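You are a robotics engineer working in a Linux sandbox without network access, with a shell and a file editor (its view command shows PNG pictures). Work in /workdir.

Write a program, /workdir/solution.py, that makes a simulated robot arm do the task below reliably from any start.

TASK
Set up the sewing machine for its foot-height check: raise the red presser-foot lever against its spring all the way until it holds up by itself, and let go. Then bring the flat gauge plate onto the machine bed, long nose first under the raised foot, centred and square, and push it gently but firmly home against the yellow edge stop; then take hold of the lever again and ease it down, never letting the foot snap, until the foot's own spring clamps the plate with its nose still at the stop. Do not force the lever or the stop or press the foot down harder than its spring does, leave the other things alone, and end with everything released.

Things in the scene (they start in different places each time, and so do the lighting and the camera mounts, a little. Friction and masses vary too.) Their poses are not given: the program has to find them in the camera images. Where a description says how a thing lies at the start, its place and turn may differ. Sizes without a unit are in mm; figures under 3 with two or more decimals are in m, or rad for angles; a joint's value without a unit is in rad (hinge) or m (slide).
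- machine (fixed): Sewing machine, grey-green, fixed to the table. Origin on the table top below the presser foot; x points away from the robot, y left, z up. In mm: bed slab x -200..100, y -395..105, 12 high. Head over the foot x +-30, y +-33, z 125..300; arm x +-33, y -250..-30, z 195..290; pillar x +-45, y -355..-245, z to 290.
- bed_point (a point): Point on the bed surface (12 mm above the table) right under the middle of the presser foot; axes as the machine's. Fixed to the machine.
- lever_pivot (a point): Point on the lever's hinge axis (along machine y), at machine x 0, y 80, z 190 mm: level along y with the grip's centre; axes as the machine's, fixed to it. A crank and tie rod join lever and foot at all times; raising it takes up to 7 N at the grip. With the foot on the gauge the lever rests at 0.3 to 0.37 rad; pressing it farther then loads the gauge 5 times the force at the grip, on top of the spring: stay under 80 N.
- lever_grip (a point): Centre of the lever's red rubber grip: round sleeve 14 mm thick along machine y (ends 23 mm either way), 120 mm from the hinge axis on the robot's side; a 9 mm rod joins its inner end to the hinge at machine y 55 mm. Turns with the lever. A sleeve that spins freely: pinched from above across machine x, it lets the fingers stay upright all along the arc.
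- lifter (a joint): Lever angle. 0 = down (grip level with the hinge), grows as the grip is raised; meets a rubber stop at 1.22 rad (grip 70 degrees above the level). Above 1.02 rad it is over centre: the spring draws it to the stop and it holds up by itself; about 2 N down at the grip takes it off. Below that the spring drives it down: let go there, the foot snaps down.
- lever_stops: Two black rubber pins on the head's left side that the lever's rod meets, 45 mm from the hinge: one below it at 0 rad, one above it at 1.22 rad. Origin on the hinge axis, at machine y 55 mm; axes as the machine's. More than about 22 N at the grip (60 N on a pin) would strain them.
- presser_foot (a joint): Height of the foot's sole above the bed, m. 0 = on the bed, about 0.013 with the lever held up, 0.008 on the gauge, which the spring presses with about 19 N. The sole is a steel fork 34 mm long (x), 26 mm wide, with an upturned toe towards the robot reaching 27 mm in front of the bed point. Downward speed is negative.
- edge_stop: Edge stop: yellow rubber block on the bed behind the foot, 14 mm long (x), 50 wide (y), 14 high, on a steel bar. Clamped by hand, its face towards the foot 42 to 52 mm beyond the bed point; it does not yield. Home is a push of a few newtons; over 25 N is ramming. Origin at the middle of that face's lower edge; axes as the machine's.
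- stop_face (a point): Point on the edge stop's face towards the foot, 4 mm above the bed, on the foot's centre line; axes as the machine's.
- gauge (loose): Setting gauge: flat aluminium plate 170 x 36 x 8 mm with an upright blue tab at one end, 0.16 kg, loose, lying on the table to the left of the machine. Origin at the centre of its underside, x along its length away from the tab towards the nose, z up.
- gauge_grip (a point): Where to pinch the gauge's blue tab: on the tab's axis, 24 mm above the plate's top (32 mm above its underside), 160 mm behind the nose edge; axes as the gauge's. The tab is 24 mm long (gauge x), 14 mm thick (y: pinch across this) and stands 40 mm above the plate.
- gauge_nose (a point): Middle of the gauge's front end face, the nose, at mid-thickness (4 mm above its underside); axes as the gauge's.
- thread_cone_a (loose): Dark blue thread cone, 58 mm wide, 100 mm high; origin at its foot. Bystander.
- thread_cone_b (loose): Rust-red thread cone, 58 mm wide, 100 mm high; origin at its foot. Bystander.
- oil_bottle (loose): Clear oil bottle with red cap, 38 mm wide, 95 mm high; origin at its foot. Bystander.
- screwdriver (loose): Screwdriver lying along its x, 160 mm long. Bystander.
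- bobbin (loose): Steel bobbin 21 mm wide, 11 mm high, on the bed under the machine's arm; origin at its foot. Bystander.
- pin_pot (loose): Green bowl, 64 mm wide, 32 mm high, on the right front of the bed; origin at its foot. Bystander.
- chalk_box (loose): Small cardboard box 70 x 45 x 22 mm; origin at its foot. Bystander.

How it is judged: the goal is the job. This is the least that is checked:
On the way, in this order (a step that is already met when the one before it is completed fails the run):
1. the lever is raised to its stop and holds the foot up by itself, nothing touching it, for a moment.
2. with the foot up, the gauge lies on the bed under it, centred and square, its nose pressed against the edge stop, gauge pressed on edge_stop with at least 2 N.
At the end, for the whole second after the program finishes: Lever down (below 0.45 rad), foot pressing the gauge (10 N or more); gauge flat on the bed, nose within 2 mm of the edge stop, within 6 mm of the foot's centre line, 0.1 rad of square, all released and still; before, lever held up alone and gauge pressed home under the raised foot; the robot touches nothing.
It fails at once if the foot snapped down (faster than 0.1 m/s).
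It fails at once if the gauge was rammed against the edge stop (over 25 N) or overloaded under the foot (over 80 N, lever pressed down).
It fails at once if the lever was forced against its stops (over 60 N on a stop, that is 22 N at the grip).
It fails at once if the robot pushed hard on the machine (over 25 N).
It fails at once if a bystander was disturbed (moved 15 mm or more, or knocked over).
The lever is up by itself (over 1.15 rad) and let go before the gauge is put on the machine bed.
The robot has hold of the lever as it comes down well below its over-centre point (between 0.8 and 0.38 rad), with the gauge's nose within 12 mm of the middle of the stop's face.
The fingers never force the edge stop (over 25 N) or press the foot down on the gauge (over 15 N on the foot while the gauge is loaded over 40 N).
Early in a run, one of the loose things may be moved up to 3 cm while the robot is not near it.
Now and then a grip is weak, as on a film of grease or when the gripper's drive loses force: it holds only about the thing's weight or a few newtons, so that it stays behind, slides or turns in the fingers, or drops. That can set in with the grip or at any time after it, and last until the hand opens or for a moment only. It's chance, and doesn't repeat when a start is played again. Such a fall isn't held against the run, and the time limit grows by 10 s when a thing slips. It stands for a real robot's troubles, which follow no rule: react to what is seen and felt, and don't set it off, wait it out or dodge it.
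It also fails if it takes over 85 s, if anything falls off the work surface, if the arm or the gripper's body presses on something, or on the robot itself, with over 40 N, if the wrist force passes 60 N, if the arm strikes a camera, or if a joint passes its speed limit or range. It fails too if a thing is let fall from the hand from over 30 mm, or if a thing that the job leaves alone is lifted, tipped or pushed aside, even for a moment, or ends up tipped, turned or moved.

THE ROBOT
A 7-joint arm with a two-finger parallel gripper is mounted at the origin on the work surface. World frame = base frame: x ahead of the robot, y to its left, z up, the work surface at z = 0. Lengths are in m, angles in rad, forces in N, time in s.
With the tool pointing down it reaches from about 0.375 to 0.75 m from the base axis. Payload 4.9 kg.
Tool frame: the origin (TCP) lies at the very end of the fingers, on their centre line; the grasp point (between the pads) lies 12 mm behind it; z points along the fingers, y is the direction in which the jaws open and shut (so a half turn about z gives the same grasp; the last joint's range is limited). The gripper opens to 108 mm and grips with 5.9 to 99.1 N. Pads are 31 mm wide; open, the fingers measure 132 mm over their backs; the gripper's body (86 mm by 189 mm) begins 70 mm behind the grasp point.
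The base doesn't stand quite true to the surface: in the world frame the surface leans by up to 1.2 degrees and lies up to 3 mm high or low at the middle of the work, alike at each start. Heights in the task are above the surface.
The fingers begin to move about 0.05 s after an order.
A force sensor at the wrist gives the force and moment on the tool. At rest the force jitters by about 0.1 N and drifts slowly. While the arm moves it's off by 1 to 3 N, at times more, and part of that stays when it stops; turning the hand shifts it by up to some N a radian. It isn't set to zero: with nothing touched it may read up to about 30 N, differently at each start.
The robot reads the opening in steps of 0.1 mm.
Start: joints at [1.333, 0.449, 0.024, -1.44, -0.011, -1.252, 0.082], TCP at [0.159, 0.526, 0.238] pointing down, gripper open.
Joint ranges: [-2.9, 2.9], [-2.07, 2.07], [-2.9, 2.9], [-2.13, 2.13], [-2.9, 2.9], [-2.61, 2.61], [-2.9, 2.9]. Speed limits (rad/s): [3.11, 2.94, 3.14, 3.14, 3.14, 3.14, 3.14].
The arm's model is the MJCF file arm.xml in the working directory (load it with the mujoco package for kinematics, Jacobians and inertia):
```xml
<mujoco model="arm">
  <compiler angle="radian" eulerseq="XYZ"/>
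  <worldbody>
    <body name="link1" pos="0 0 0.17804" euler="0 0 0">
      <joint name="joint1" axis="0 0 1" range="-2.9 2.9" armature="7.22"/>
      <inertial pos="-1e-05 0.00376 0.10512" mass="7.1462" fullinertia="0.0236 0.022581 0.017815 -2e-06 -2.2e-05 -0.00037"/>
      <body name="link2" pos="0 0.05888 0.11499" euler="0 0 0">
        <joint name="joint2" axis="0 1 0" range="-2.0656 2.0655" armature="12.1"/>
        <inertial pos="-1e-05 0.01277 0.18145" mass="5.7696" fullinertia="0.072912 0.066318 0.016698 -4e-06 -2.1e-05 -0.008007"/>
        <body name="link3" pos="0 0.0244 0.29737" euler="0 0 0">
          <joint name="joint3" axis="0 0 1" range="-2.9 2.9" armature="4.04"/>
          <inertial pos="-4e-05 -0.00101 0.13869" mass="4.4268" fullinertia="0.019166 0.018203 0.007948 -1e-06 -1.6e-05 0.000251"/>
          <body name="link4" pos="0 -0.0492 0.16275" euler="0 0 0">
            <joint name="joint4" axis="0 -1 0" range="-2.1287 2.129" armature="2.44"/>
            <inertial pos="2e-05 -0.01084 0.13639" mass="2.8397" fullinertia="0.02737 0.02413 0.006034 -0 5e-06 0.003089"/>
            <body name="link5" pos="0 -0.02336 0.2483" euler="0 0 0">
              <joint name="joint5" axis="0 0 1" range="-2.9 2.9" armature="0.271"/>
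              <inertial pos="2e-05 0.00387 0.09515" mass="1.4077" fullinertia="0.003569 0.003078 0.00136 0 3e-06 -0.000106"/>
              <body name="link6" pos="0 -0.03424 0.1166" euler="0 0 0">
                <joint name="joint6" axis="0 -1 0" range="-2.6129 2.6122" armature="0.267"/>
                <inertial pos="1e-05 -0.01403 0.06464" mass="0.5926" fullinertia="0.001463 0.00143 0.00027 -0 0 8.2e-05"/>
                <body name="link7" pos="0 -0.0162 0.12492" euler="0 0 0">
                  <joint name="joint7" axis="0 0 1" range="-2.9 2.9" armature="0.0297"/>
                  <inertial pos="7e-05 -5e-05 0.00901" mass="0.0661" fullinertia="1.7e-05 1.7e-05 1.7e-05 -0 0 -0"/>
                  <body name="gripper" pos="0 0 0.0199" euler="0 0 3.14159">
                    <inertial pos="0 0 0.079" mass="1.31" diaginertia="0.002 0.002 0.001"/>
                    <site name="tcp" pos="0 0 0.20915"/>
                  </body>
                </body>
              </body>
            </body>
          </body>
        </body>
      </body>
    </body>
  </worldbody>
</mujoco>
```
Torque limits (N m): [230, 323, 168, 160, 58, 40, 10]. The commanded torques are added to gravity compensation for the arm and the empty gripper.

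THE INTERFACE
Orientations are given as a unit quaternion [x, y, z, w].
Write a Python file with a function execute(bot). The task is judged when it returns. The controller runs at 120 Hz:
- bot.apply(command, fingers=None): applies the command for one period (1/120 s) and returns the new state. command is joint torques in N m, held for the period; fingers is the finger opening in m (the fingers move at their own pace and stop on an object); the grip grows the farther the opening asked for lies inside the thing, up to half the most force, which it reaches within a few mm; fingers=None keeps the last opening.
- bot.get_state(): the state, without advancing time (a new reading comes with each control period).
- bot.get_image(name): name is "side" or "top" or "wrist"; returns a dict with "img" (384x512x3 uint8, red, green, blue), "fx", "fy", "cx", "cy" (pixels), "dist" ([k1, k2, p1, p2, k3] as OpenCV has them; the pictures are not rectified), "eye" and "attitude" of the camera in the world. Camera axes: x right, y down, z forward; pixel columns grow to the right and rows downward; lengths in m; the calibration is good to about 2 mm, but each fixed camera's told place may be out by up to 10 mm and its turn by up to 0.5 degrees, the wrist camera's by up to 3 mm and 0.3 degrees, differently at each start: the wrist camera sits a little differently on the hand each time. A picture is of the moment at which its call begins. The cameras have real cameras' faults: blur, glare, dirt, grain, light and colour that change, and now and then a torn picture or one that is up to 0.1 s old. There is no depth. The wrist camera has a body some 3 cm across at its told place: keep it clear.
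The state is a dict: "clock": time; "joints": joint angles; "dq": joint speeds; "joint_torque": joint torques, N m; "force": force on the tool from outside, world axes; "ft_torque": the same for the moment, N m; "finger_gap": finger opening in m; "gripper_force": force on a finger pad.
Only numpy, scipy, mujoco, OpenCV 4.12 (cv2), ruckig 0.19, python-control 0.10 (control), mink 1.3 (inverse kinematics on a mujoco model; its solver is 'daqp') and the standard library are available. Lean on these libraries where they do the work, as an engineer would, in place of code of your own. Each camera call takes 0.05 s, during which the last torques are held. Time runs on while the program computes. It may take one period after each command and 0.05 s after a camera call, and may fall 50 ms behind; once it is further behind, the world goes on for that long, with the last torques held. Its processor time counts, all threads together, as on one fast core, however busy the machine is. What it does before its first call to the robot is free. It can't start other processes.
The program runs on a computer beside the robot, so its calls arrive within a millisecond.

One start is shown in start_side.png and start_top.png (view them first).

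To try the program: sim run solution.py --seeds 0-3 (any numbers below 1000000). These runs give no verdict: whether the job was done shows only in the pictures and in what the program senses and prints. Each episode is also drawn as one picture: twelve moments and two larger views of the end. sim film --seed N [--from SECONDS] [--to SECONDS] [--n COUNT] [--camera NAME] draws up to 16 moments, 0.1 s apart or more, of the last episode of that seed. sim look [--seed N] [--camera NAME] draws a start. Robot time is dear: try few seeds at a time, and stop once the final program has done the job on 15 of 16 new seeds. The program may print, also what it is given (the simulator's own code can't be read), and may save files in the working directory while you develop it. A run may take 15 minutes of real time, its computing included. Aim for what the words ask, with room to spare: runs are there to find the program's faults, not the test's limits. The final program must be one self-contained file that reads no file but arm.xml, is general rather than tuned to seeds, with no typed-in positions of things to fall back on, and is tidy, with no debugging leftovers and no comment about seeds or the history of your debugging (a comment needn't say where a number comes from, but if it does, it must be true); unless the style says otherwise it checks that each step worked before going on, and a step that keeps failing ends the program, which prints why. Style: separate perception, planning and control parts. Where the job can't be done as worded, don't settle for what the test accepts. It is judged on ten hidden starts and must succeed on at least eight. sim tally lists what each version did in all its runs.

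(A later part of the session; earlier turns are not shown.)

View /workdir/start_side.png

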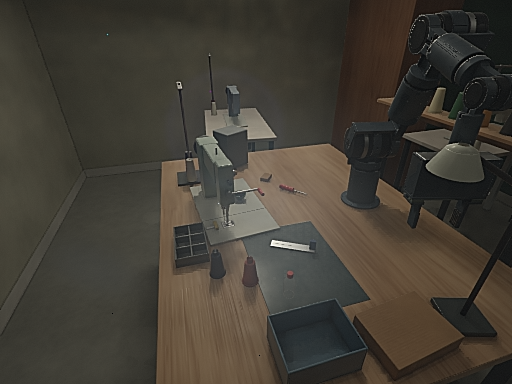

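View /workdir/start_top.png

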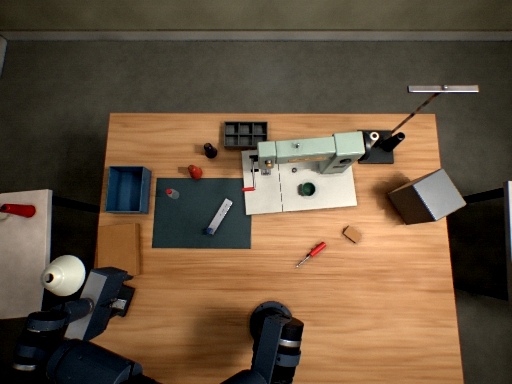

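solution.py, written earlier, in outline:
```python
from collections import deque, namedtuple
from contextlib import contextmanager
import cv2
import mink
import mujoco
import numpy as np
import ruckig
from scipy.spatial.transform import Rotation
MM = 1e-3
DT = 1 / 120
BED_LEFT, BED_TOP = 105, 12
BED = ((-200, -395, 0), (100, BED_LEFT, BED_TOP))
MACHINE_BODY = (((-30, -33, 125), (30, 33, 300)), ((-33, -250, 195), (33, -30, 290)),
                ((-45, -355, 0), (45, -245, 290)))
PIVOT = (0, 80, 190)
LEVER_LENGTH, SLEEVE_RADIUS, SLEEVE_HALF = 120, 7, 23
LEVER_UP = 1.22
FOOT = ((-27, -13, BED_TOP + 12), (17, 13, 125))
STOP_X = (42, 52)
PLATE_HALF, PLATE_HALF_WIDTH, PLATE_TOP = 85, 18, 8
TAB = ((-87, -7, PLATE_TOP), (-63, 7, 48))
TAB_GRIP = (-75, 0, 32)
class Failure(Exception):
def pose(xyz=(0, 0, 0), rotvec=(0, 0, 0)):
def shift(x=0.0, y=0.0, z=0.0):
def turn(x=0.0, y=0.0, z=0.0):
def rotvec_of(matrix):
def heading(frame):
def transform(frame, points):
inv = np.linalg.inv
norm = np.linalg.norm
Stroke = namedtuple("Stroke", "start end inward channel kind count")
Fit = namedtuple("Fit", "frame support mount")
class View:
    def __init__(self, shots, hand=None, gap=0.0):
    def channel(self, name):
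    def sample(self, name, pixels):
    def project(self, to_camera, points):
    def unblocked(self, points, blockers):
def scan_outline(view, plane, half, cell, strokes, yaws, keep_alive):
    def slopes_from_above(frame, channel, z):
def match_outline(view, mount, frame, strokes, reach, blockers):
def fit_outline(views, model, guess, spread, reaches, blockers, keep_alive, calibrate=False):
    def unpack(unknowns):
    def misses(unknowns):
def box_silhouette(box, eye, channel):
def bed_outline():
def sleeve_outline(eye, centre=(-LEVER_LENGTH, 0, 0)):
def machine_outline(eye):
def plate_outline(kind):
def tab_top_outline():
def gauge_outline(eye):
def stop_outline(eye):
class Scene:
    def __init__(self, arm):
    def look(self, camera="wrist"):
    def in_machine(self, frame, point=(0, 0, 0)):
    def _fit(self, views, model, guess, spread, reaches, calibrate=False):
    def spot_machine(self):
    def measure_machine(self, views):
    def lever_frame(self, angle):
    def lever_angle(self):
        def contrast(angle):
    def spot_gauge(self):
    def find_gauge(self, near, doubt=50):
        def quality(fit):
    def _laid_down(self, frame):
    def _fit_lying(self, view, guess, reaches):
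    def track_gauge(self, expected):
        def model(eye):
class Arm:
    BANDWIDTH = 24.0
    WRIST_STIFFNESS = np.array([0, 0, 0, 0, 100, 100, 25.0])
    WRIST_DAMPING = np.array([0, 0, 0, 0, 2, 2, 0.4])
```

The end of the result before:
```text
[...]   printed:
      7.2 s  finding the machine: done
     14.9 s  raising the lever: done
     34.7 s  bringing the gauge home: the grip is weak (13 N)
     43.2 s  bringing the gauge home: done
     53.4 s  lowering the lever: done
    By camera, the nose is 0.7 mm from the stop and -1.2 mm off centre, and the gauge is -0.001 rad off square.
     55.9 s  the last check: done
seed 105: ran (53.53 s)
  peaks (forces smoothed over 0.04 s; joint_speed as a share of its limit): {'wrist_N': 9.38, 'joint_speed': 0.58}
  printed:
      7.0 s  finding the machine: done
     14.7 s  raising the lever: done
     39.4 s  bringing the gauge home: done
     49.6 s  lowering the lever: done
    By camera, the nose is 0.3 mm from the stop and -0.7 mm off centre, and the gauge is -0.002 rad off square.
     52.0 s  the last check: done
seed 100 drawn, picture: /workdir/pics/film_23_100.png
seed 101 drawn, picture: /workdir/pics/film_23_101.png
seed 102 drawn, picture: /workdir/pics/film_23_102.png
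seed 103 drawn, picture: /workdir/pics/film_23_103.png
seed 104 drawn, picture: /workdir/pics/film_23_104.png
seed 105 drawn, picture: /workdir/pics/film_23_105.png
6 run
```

```bash
cd /workdir; cat > ends.py <<'E'
import sys,glob,cv2,numpy as np
T=[]
for s in range(int(sys.argv[1]),int(sys.argv[2])+1):
    im=cv2.imread(sorted(glob.glob(f'pics/film_*_{s}.png'))[-1])
    c=cv2.resize(im[705:855,380:500],None,fx=4,fy=4,interpolation=cv2.INTER_CUBIC)[:,60:420].copy();cv2.putText(c,str(s),(5,25),0,.8,(0,0,255),2)
    T.append(np.vstack([c,cv2.resize(im[70:190,90:234],(360,300)),cv2.resize(im[520:640,990:1134],(360,300))]))
n=int(sys.argv[3]);cv2.imwrite('W.png',np.vstack([np.hstack(T[i:i+n]) for i in range(0,len(T),n)]))
E
python ends.py 100 105 6
```

View /workdir/W.png

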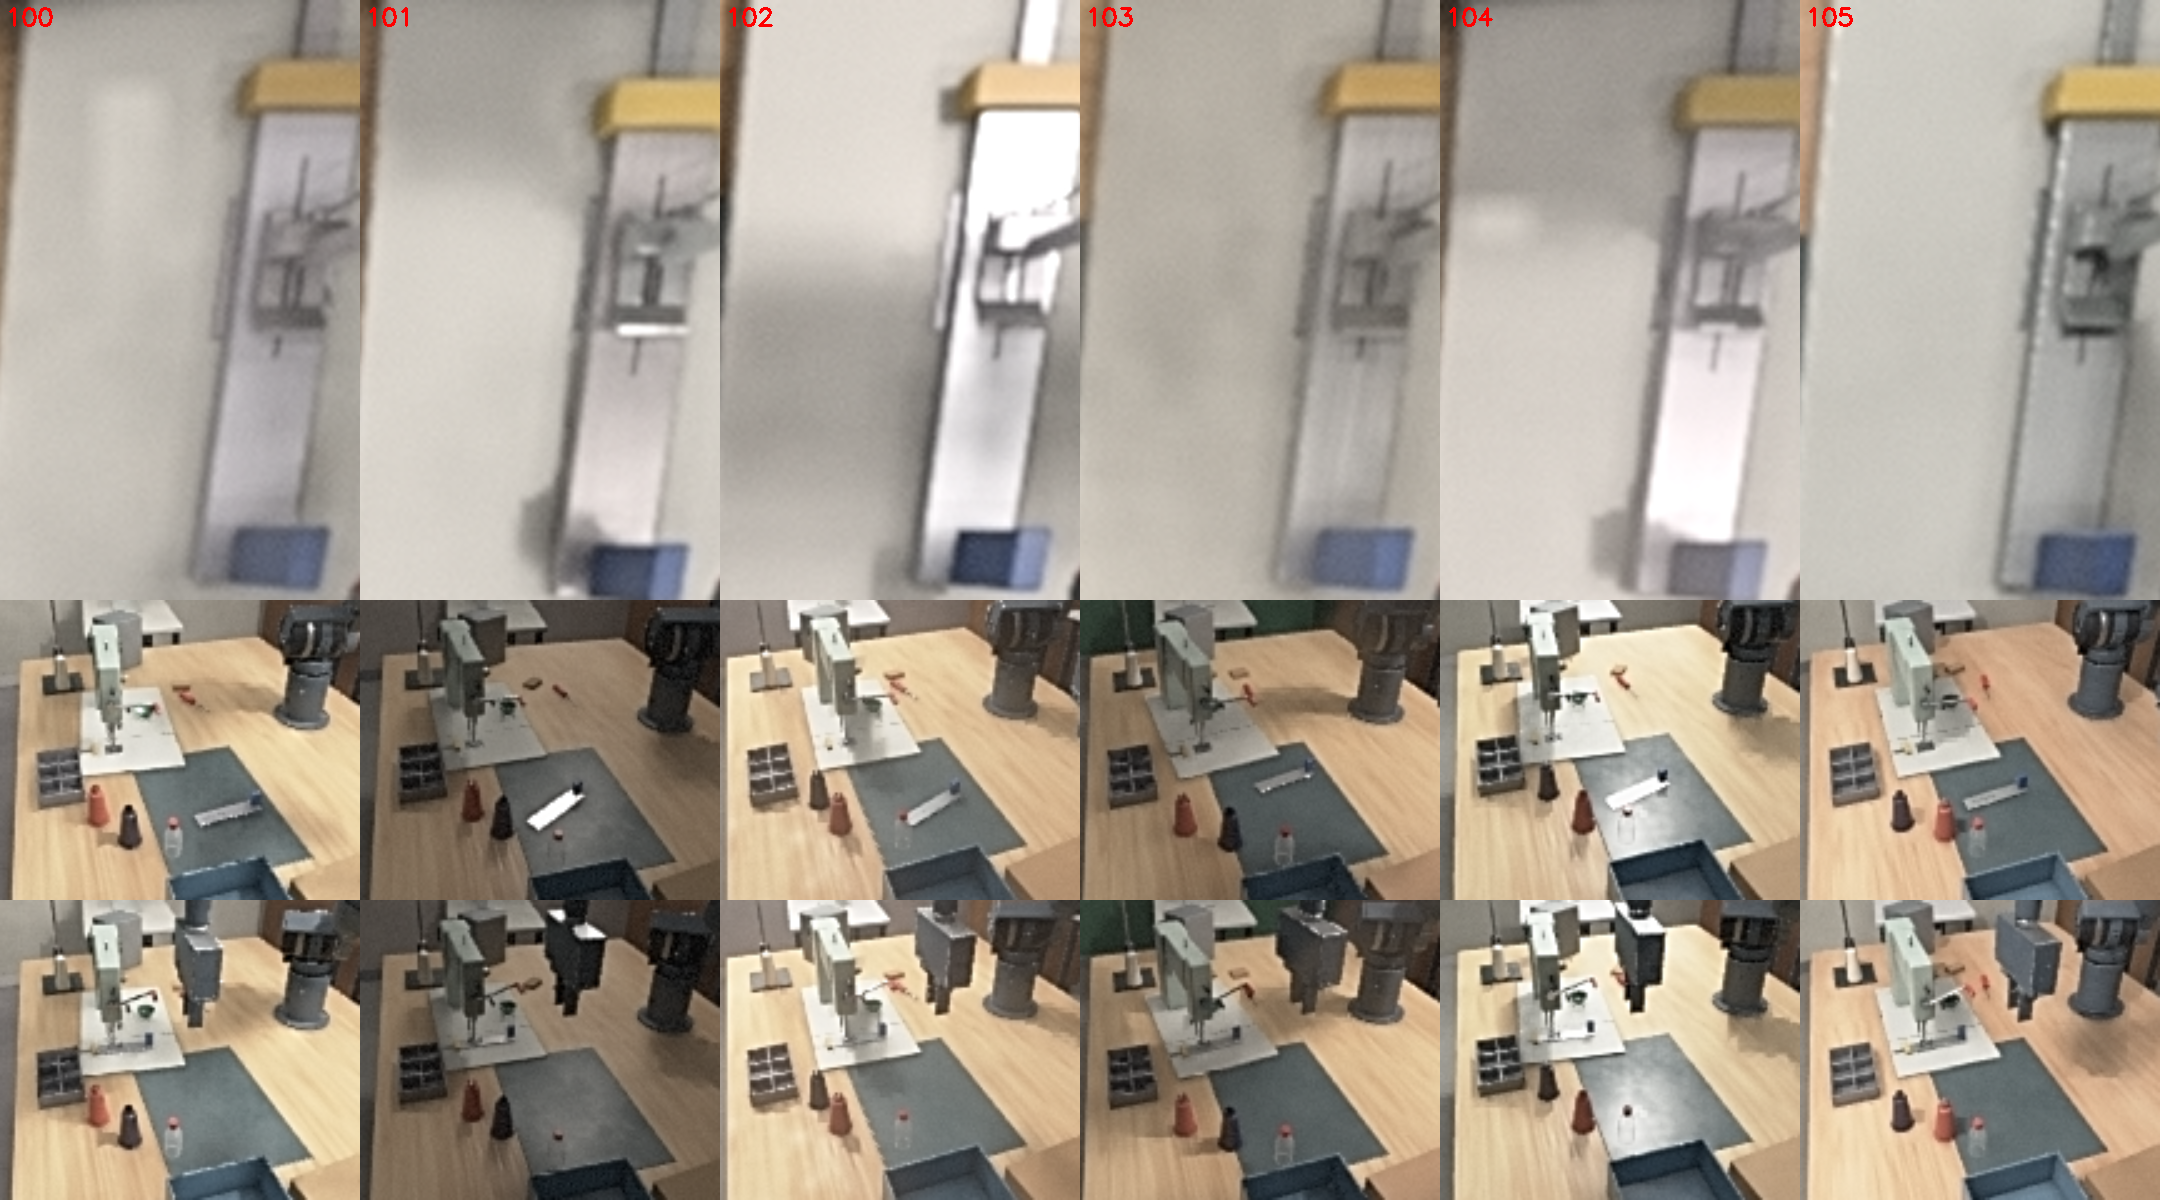

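```bash
cd /workdir; (sim run solution.py --seeds 106-110; sim run solution.py --seeds 111-115) | grep -v 'drawn\|printed'; sed -i 's/380:500/395:515/' ends.py; python ends.py 106 115 5; sim tally solution.py
```

View /workdir/W.png

```text
seed 106: ran (54.68 s)
  peaks (forces smoothed over 0.04 s; joint_speed as a share of its limit): {'wrist_N': 8.82, 'joint_speed': 0.6}
      7.2 s  finding the machine: done
     15.0 s  raising the lever: done
     40.5 s  bringing the gauge home: done
     50.7 s  lowering the lever: done
    By camera, the nose is 0.8 mm from the stop and -1.8 mm off centre, and the gauge is -0.009 rad off square.
     53.2 s  the last check: done
seed 107: ran (70.25 s)
  peaks (forces smoothed over 0.04 s; joint_speed as a share of its limit): {'wrist_N': 9.19, 'joint_speed': 0.6}
      7.0 s  finding the machine: done
     14.8 s  raising the lever: done
     25.8 s  bringing the gauge home: the gauge has slipped in the fingers
     43.4 s  bringing the gauge home: the grip is weak (9 N)
     47.7 s  bringing the gauge home: the grip is weak (3 N)
     56.3 s  bringing the gauge home: done
     66.3 s  lowering the lever: done
    By camera, the nose is 1.2 mm from the stop and -1.2 mm off centre, and the gauge is -0.001 rad off square.
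     68.8 s  the last check: done
seed 108: ran (53.32 s)
  peaks (forces smoothed over 0.04 s; joint_speed as a share of its limit): {'wrist_N': 9.39, 'joint_speed': 0.59}
      7.2 s  finding the machine: done
     14.9 s  raising the lever: done
     39.2 s  bringing the gauge home: done
     49.4 s  lowering the lever: done
    By camera, the nose is 1.2 mm from the stop and -0.8 mm off centre, and the gauge is -0.005 rad off square.
     51.8 s  the last check: done
seed 109: ran (52.93 s)
  peaks (forces smoothed over 0.04 s; joint_speed as a share of its limit): {'wrist_N': 10.11, 'joint_speed': 0.57}
      6.9 s  finding the machine: done
     14.7 s  raising the lever: done
     38.9 s  bringing the gauge home: done
     49.0 s  lowering the lever: done
    By camera, the nose is 1.8 mm from the stop and -2.3 mm off centre, and the gauge is -0.010 rad off square.
     51.4 s  the last check: done
seed 110: ran (53.47 s)
  peaks (forces smoothed over 0.04 s; joint_speed as a share of its limit): {'wrist_N': 9.24, 'joint_speed': 0.6}
      7.1 s  finding the machine: done
     14.9 s  raising the lever: done
     39.4 s  bringing the gauge home: done
     49.5 s  lowering the lever: done
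    By camera, the nose is 0.9 mm from the stop and -1.5 mm off centre, and the gauge is -0.004 rad off square.
     52.0 s  the last check: done
5 run
seed 111: ran (53.39 s)
  peaks (forces smoothed over 0.04 s; joint_speed as a share of its limit): {'wrist_N': 8.61, 'joint_speed': 0.6}
      7.1 s  finding the machine: done
     14.9 s  raising the lever: done
     39.3 s  bringing the gauge home: done
     49.4 s  lowering the lever: done
    By camera, the nose is 3.0 mm from the stop and -2.9 mm off centre, and the gauge is -0.019 rad off square.
     51.9 s  the last check: done
seed 112: ran (53.09 s)
  peaks (forces smoothed over 0.04 s; joint_speed as a share of its limit): {'wrist_N': 9.52, 'joint_speed': 0.56}
      7.0 s  finding the machine: done
     14.7 s  raising the lever: done
     39.0 s  bringing the gauge home: done
     49.1 s  lowering the lever: done
    By camera, the nose is 0.1 mm from the stop and -0.4 mm off centre, and the gauge is -0.001 rad off square.
     51.6 s  the last check: done
seed 113: ran (57.96 s)
  peaks (forces smoothed over 0.04 s; joint_speed as a share of its limit): {'wrist_N': 8.71, 'joint_speed': 0.6}
      7.1 s  finding the machine: done
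     14.8 s  raising the lever: done
     22.0 s  bringing the gauge home: the grip is weak (4 N)
     43.9 s  bringing the gauge home: done
     54.0 s  lowering the lever: done
    By camera, the nose is 1.9 mm from the stop and -1.5 mm off centre, and the gauge is -0.006 rad off square.
     56.5 s  the last check: done
seed 114: ran (53.36 s)
  peaks (forces smoothed over 0.04 s; joint_speed as a share of its limit): {'wrist_N': 9.52, 'joint_speed': 0.61}
      7.0 s  finding the machine: done
     14.8 s  raising the lever: done
     39.3 s  bringing the gauge home: done
     49.4 s  lowering the lever: done
    By camera, the nose is 0.7 mm from the stop and -0.2 mm off centre, and the gauge is 0.003 rad off square.
     51.9 s  the last check: done
seed 115: ran (53.0 s)
  peaks (forces smoothed over 0.04 s; joint_speed as a share of its limit): {'wrist_N': 9.0, 'joint_speed': 0.61}
      7.1 s  finding the machine: done
     14.8 s  raising the lever: done
     38.9 s  bringing the gauge home: done
     49.0 s  lowering the lever: done
    By camera, the nose is 2.2 mm from the stop and -0.4 mm off centre, and the gauge is -0.006 rad off square.
     51.5 s  the last check: done
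5 run
version 1, probe.py: 4 runs, on seeds 0-3; peak wrist force 0 N, highest fall 0 mm, largest shift of a thing to be left alone 0 mm
version 2, probe.py: 4 runs, on seeds 0-1,8-9; peak wrist force 3 N, highest fall 0 mm, largest shift of a thing to be left alone 0 mm
version 3, dev.py: 1 runs, on seeds 0; peak wrist force 8 N, highest fall 0 mm, largest shift of a thing to be left alone 0 mm
version 4, dev.py: 1 runs, on seeds 0; peak wrist force 8 N, highest fall 0 mm, largest shift of a thing to be left alone 0 mm
version 5, dev.py: 1 runs, on seeds 0; peak wrist force 15 N, highest fall 3 mm, largest shift of a thing to be left alone 0 mm
version 6, dev.py: 4 runs, on seeds 6-9; peak wrist force 10 N, highest fall 0 mm, largest shift of a thing to be left alone 0 mm
version 7, injA.py: 1 runs, on seeds 11; peak wrist force 9 N, highest fall 0 mm, largest shift of a thing to be left alone 0 mm
version 8, injB.py: 1 runs, on seeds 12; peak wrist force 10 N, highest fall 2 mm, largest shift of a thing to be left alone 0 mm
version 9, solution.py as it stands: 16 runs, on seeds 100-115; peak wrist force 10 N, highest fall 0 mm, largest shift of a thing to be left alone 0 mm
```

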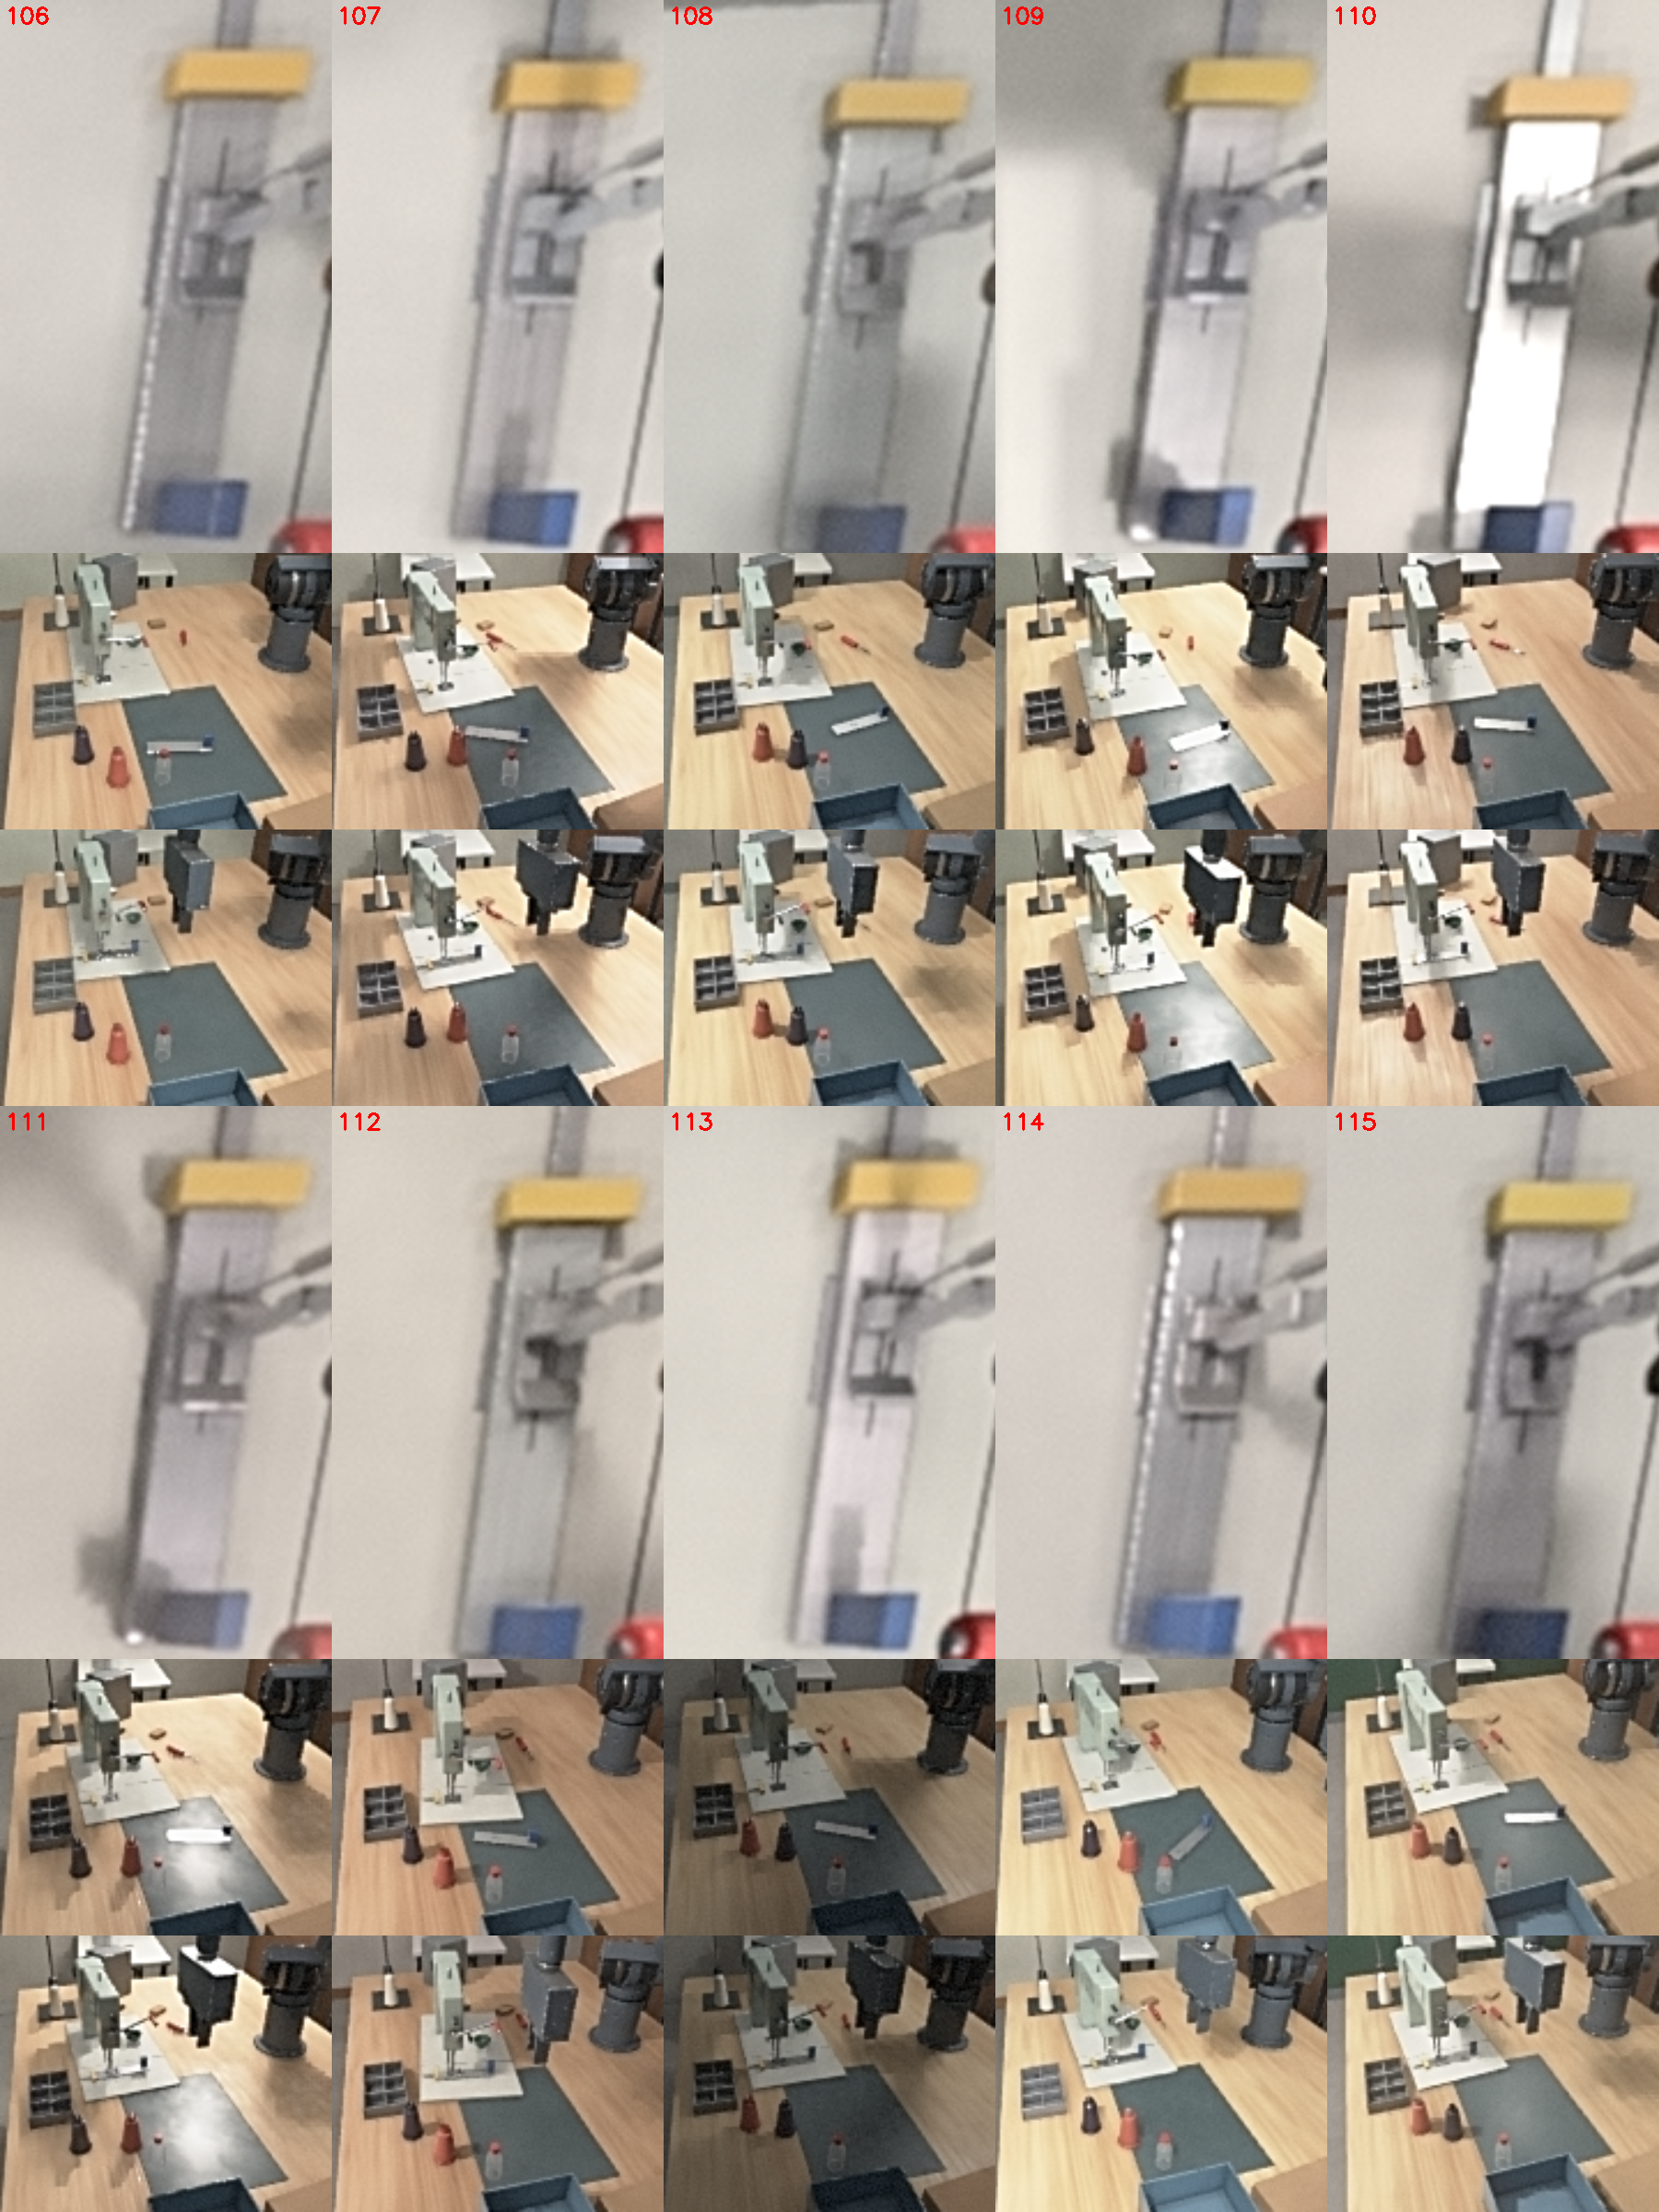

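```bash
cd /workdir; cat > gap.py <<'E'
import glob,cv2,numpy as np
R=[];T=[]
for s in range(100,116):
    im=cv2.resize(cv2.imread(glob.glob(f'pics/film_*_{s}.png')[0])[705:865,400:510],None,fx=8,fy=8,interpolation=cv2.INTER_CUBIC);f=im.astype(np.float32)
    y=(f[...,2]+f[...,1])/2-f[...,0];m=y[:320]>.6*y[:320].max();cy,cx=np.argwhere(m).mean(0).astype(int)
    p=f[:,cx-30:cx+60,0].mean(1);g=np.gradient(cv2.GaussianBlur(p[:,None],(0,0),3)[:,0])
    q=y[:,cx-30:cx+60].mean(1);rows=np.nonzero(q[:320]>(q[cy]+np.median(q))/2)[0];a,b=rows[0],rows[-1]
    G=cv2.GaussianBlur(f.mean(2),(0,0),2);rid=(np.minimum(np.roll(G,14,1),np.roll(G,-14,1))-G)/G
    r=rid[a+110:a+240,cx-40:cx+40].max(1);e=a+110+np.argmax(r>np.median(r[-30:])/2)
    R.append((s,a,b-a,e-a));c=im[a-20:a+260,cx-120:cx+120].copy();cv2.putText(c,str(s),(5,270),0,.8,(0,0,255),2);T.append(c)
R=np.array(R,float);k=170/(460*2)
for r in R:print(int(r[0]),'visible yellow %.1f  stop back edge to scribe tip %.1f (mm vs median)'%((r[2]-np.median(R[:,2]))*k,(r[3]-np.median(R[:,3]))*k))
cv2.imwrite('W.png',np.vstack([np.hstack(T[:8]),np.hstack(T[8:])]))
E
python gap.py
```

View /workdir/W.png

```text
100 visible yellow -0.1  stop back edge to scribe tip -0.2 (mm vs median)
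101 visible yellow 0.5  stop back edge to scribe tip -0.4 (mm vs median)
102 visible yellow -1.2  stop back edge to scribe tip -15.2 (mm vs median)
103 visible yellow -0.6  stop back edge to scribe tip 0.4 (mm vs median)
104 visible yellow -0.1  stop back edge to scribe tip -0.2 (mm vs median)
105 visible yellow 0.3  stop back edge to scribe tip 0.6 (mm vs median)
106 visible yellow 0.5  stop back edge to scribe tip 0.2 (mm vs median)
107 visible yellow 0.5  stop back edge to scribe tip 0.9 (mm vs median)
108 visible yellow 0.1  stop back edge to scribe tip -0.2 (mm vs median)
109 visible yellow 0.8  stop back edge to scribe tip 0.4 (mm vs median)
110 visible yellow -0.6  stop back edge to scribe tip 5.0 (mm vs median)
111 visible yellow 0.5  stop back edge to scribe tip 0.2 (mm vs median)
112 visible yellow -0.6  stop back edge to scribe tip -0.4 (mm vs median)
113 visible yellow 1.2  stop back edge to scribe tip 0.4 (mm vs median)
114 visible yellow -0.3  stop back edge to scribe tip -0.2 (mm vs median)
115 visible yellow -0.1  stop back edge to scribe tip -0.7 (mm vs median)
```

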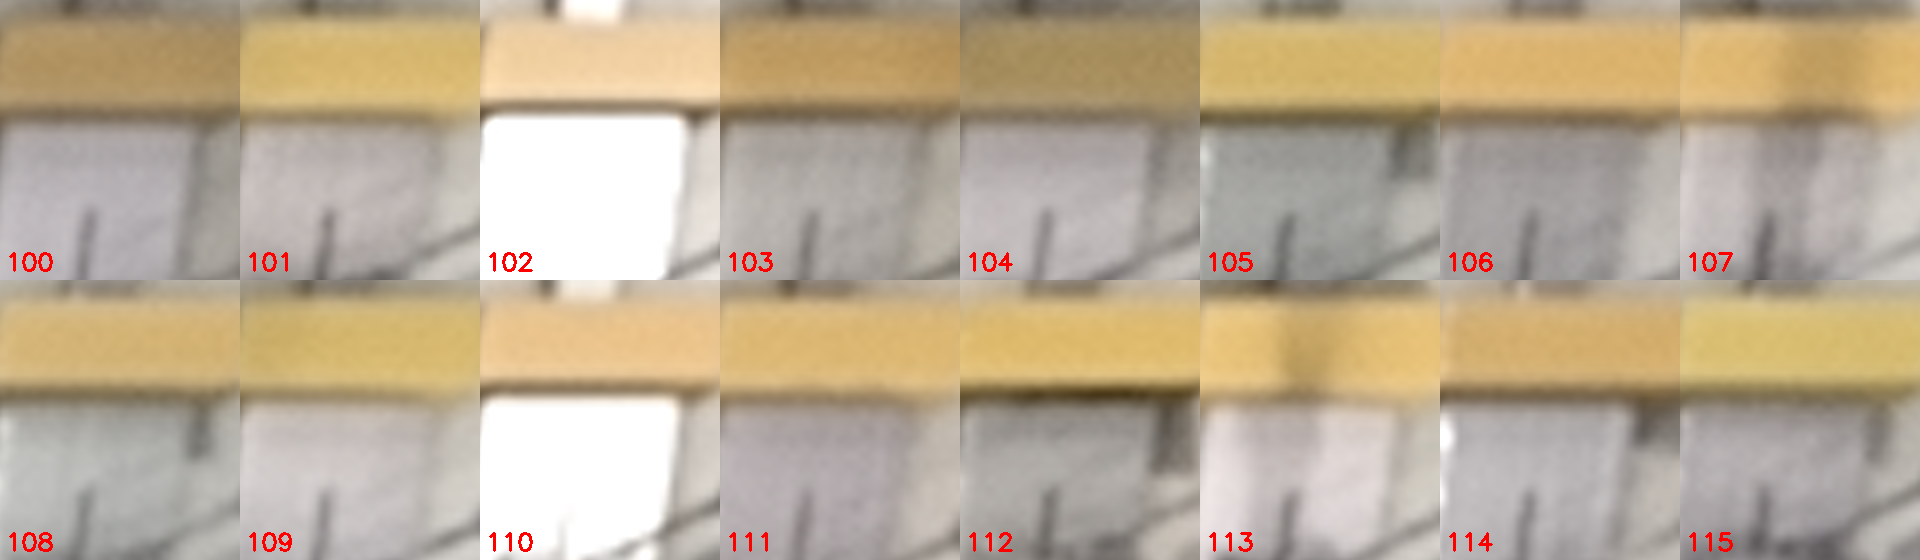

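```bash
cd /workdir; mkdir -p dev_files; for f in *; do case $f in solution.py|arm.xml|start_*.png|pics|dev_files) ;; *) mv "$f" dev_files/;; esac; done; ls; grep -n -i 'seed\|pickle\|debug\|[^.f] open(' solution.py; python -B -c "import solution"; sim tally | tail -1
```

```text
arm.xml
dev_files
pics
solution.py
start_side.png
start_top.png
version 9, solution.py as it stands: 16 runs, on seeds 100-115; peak wrist force 10 N, highest fall 0 mm, largest shift of a thing to be left alone 0 mm
```

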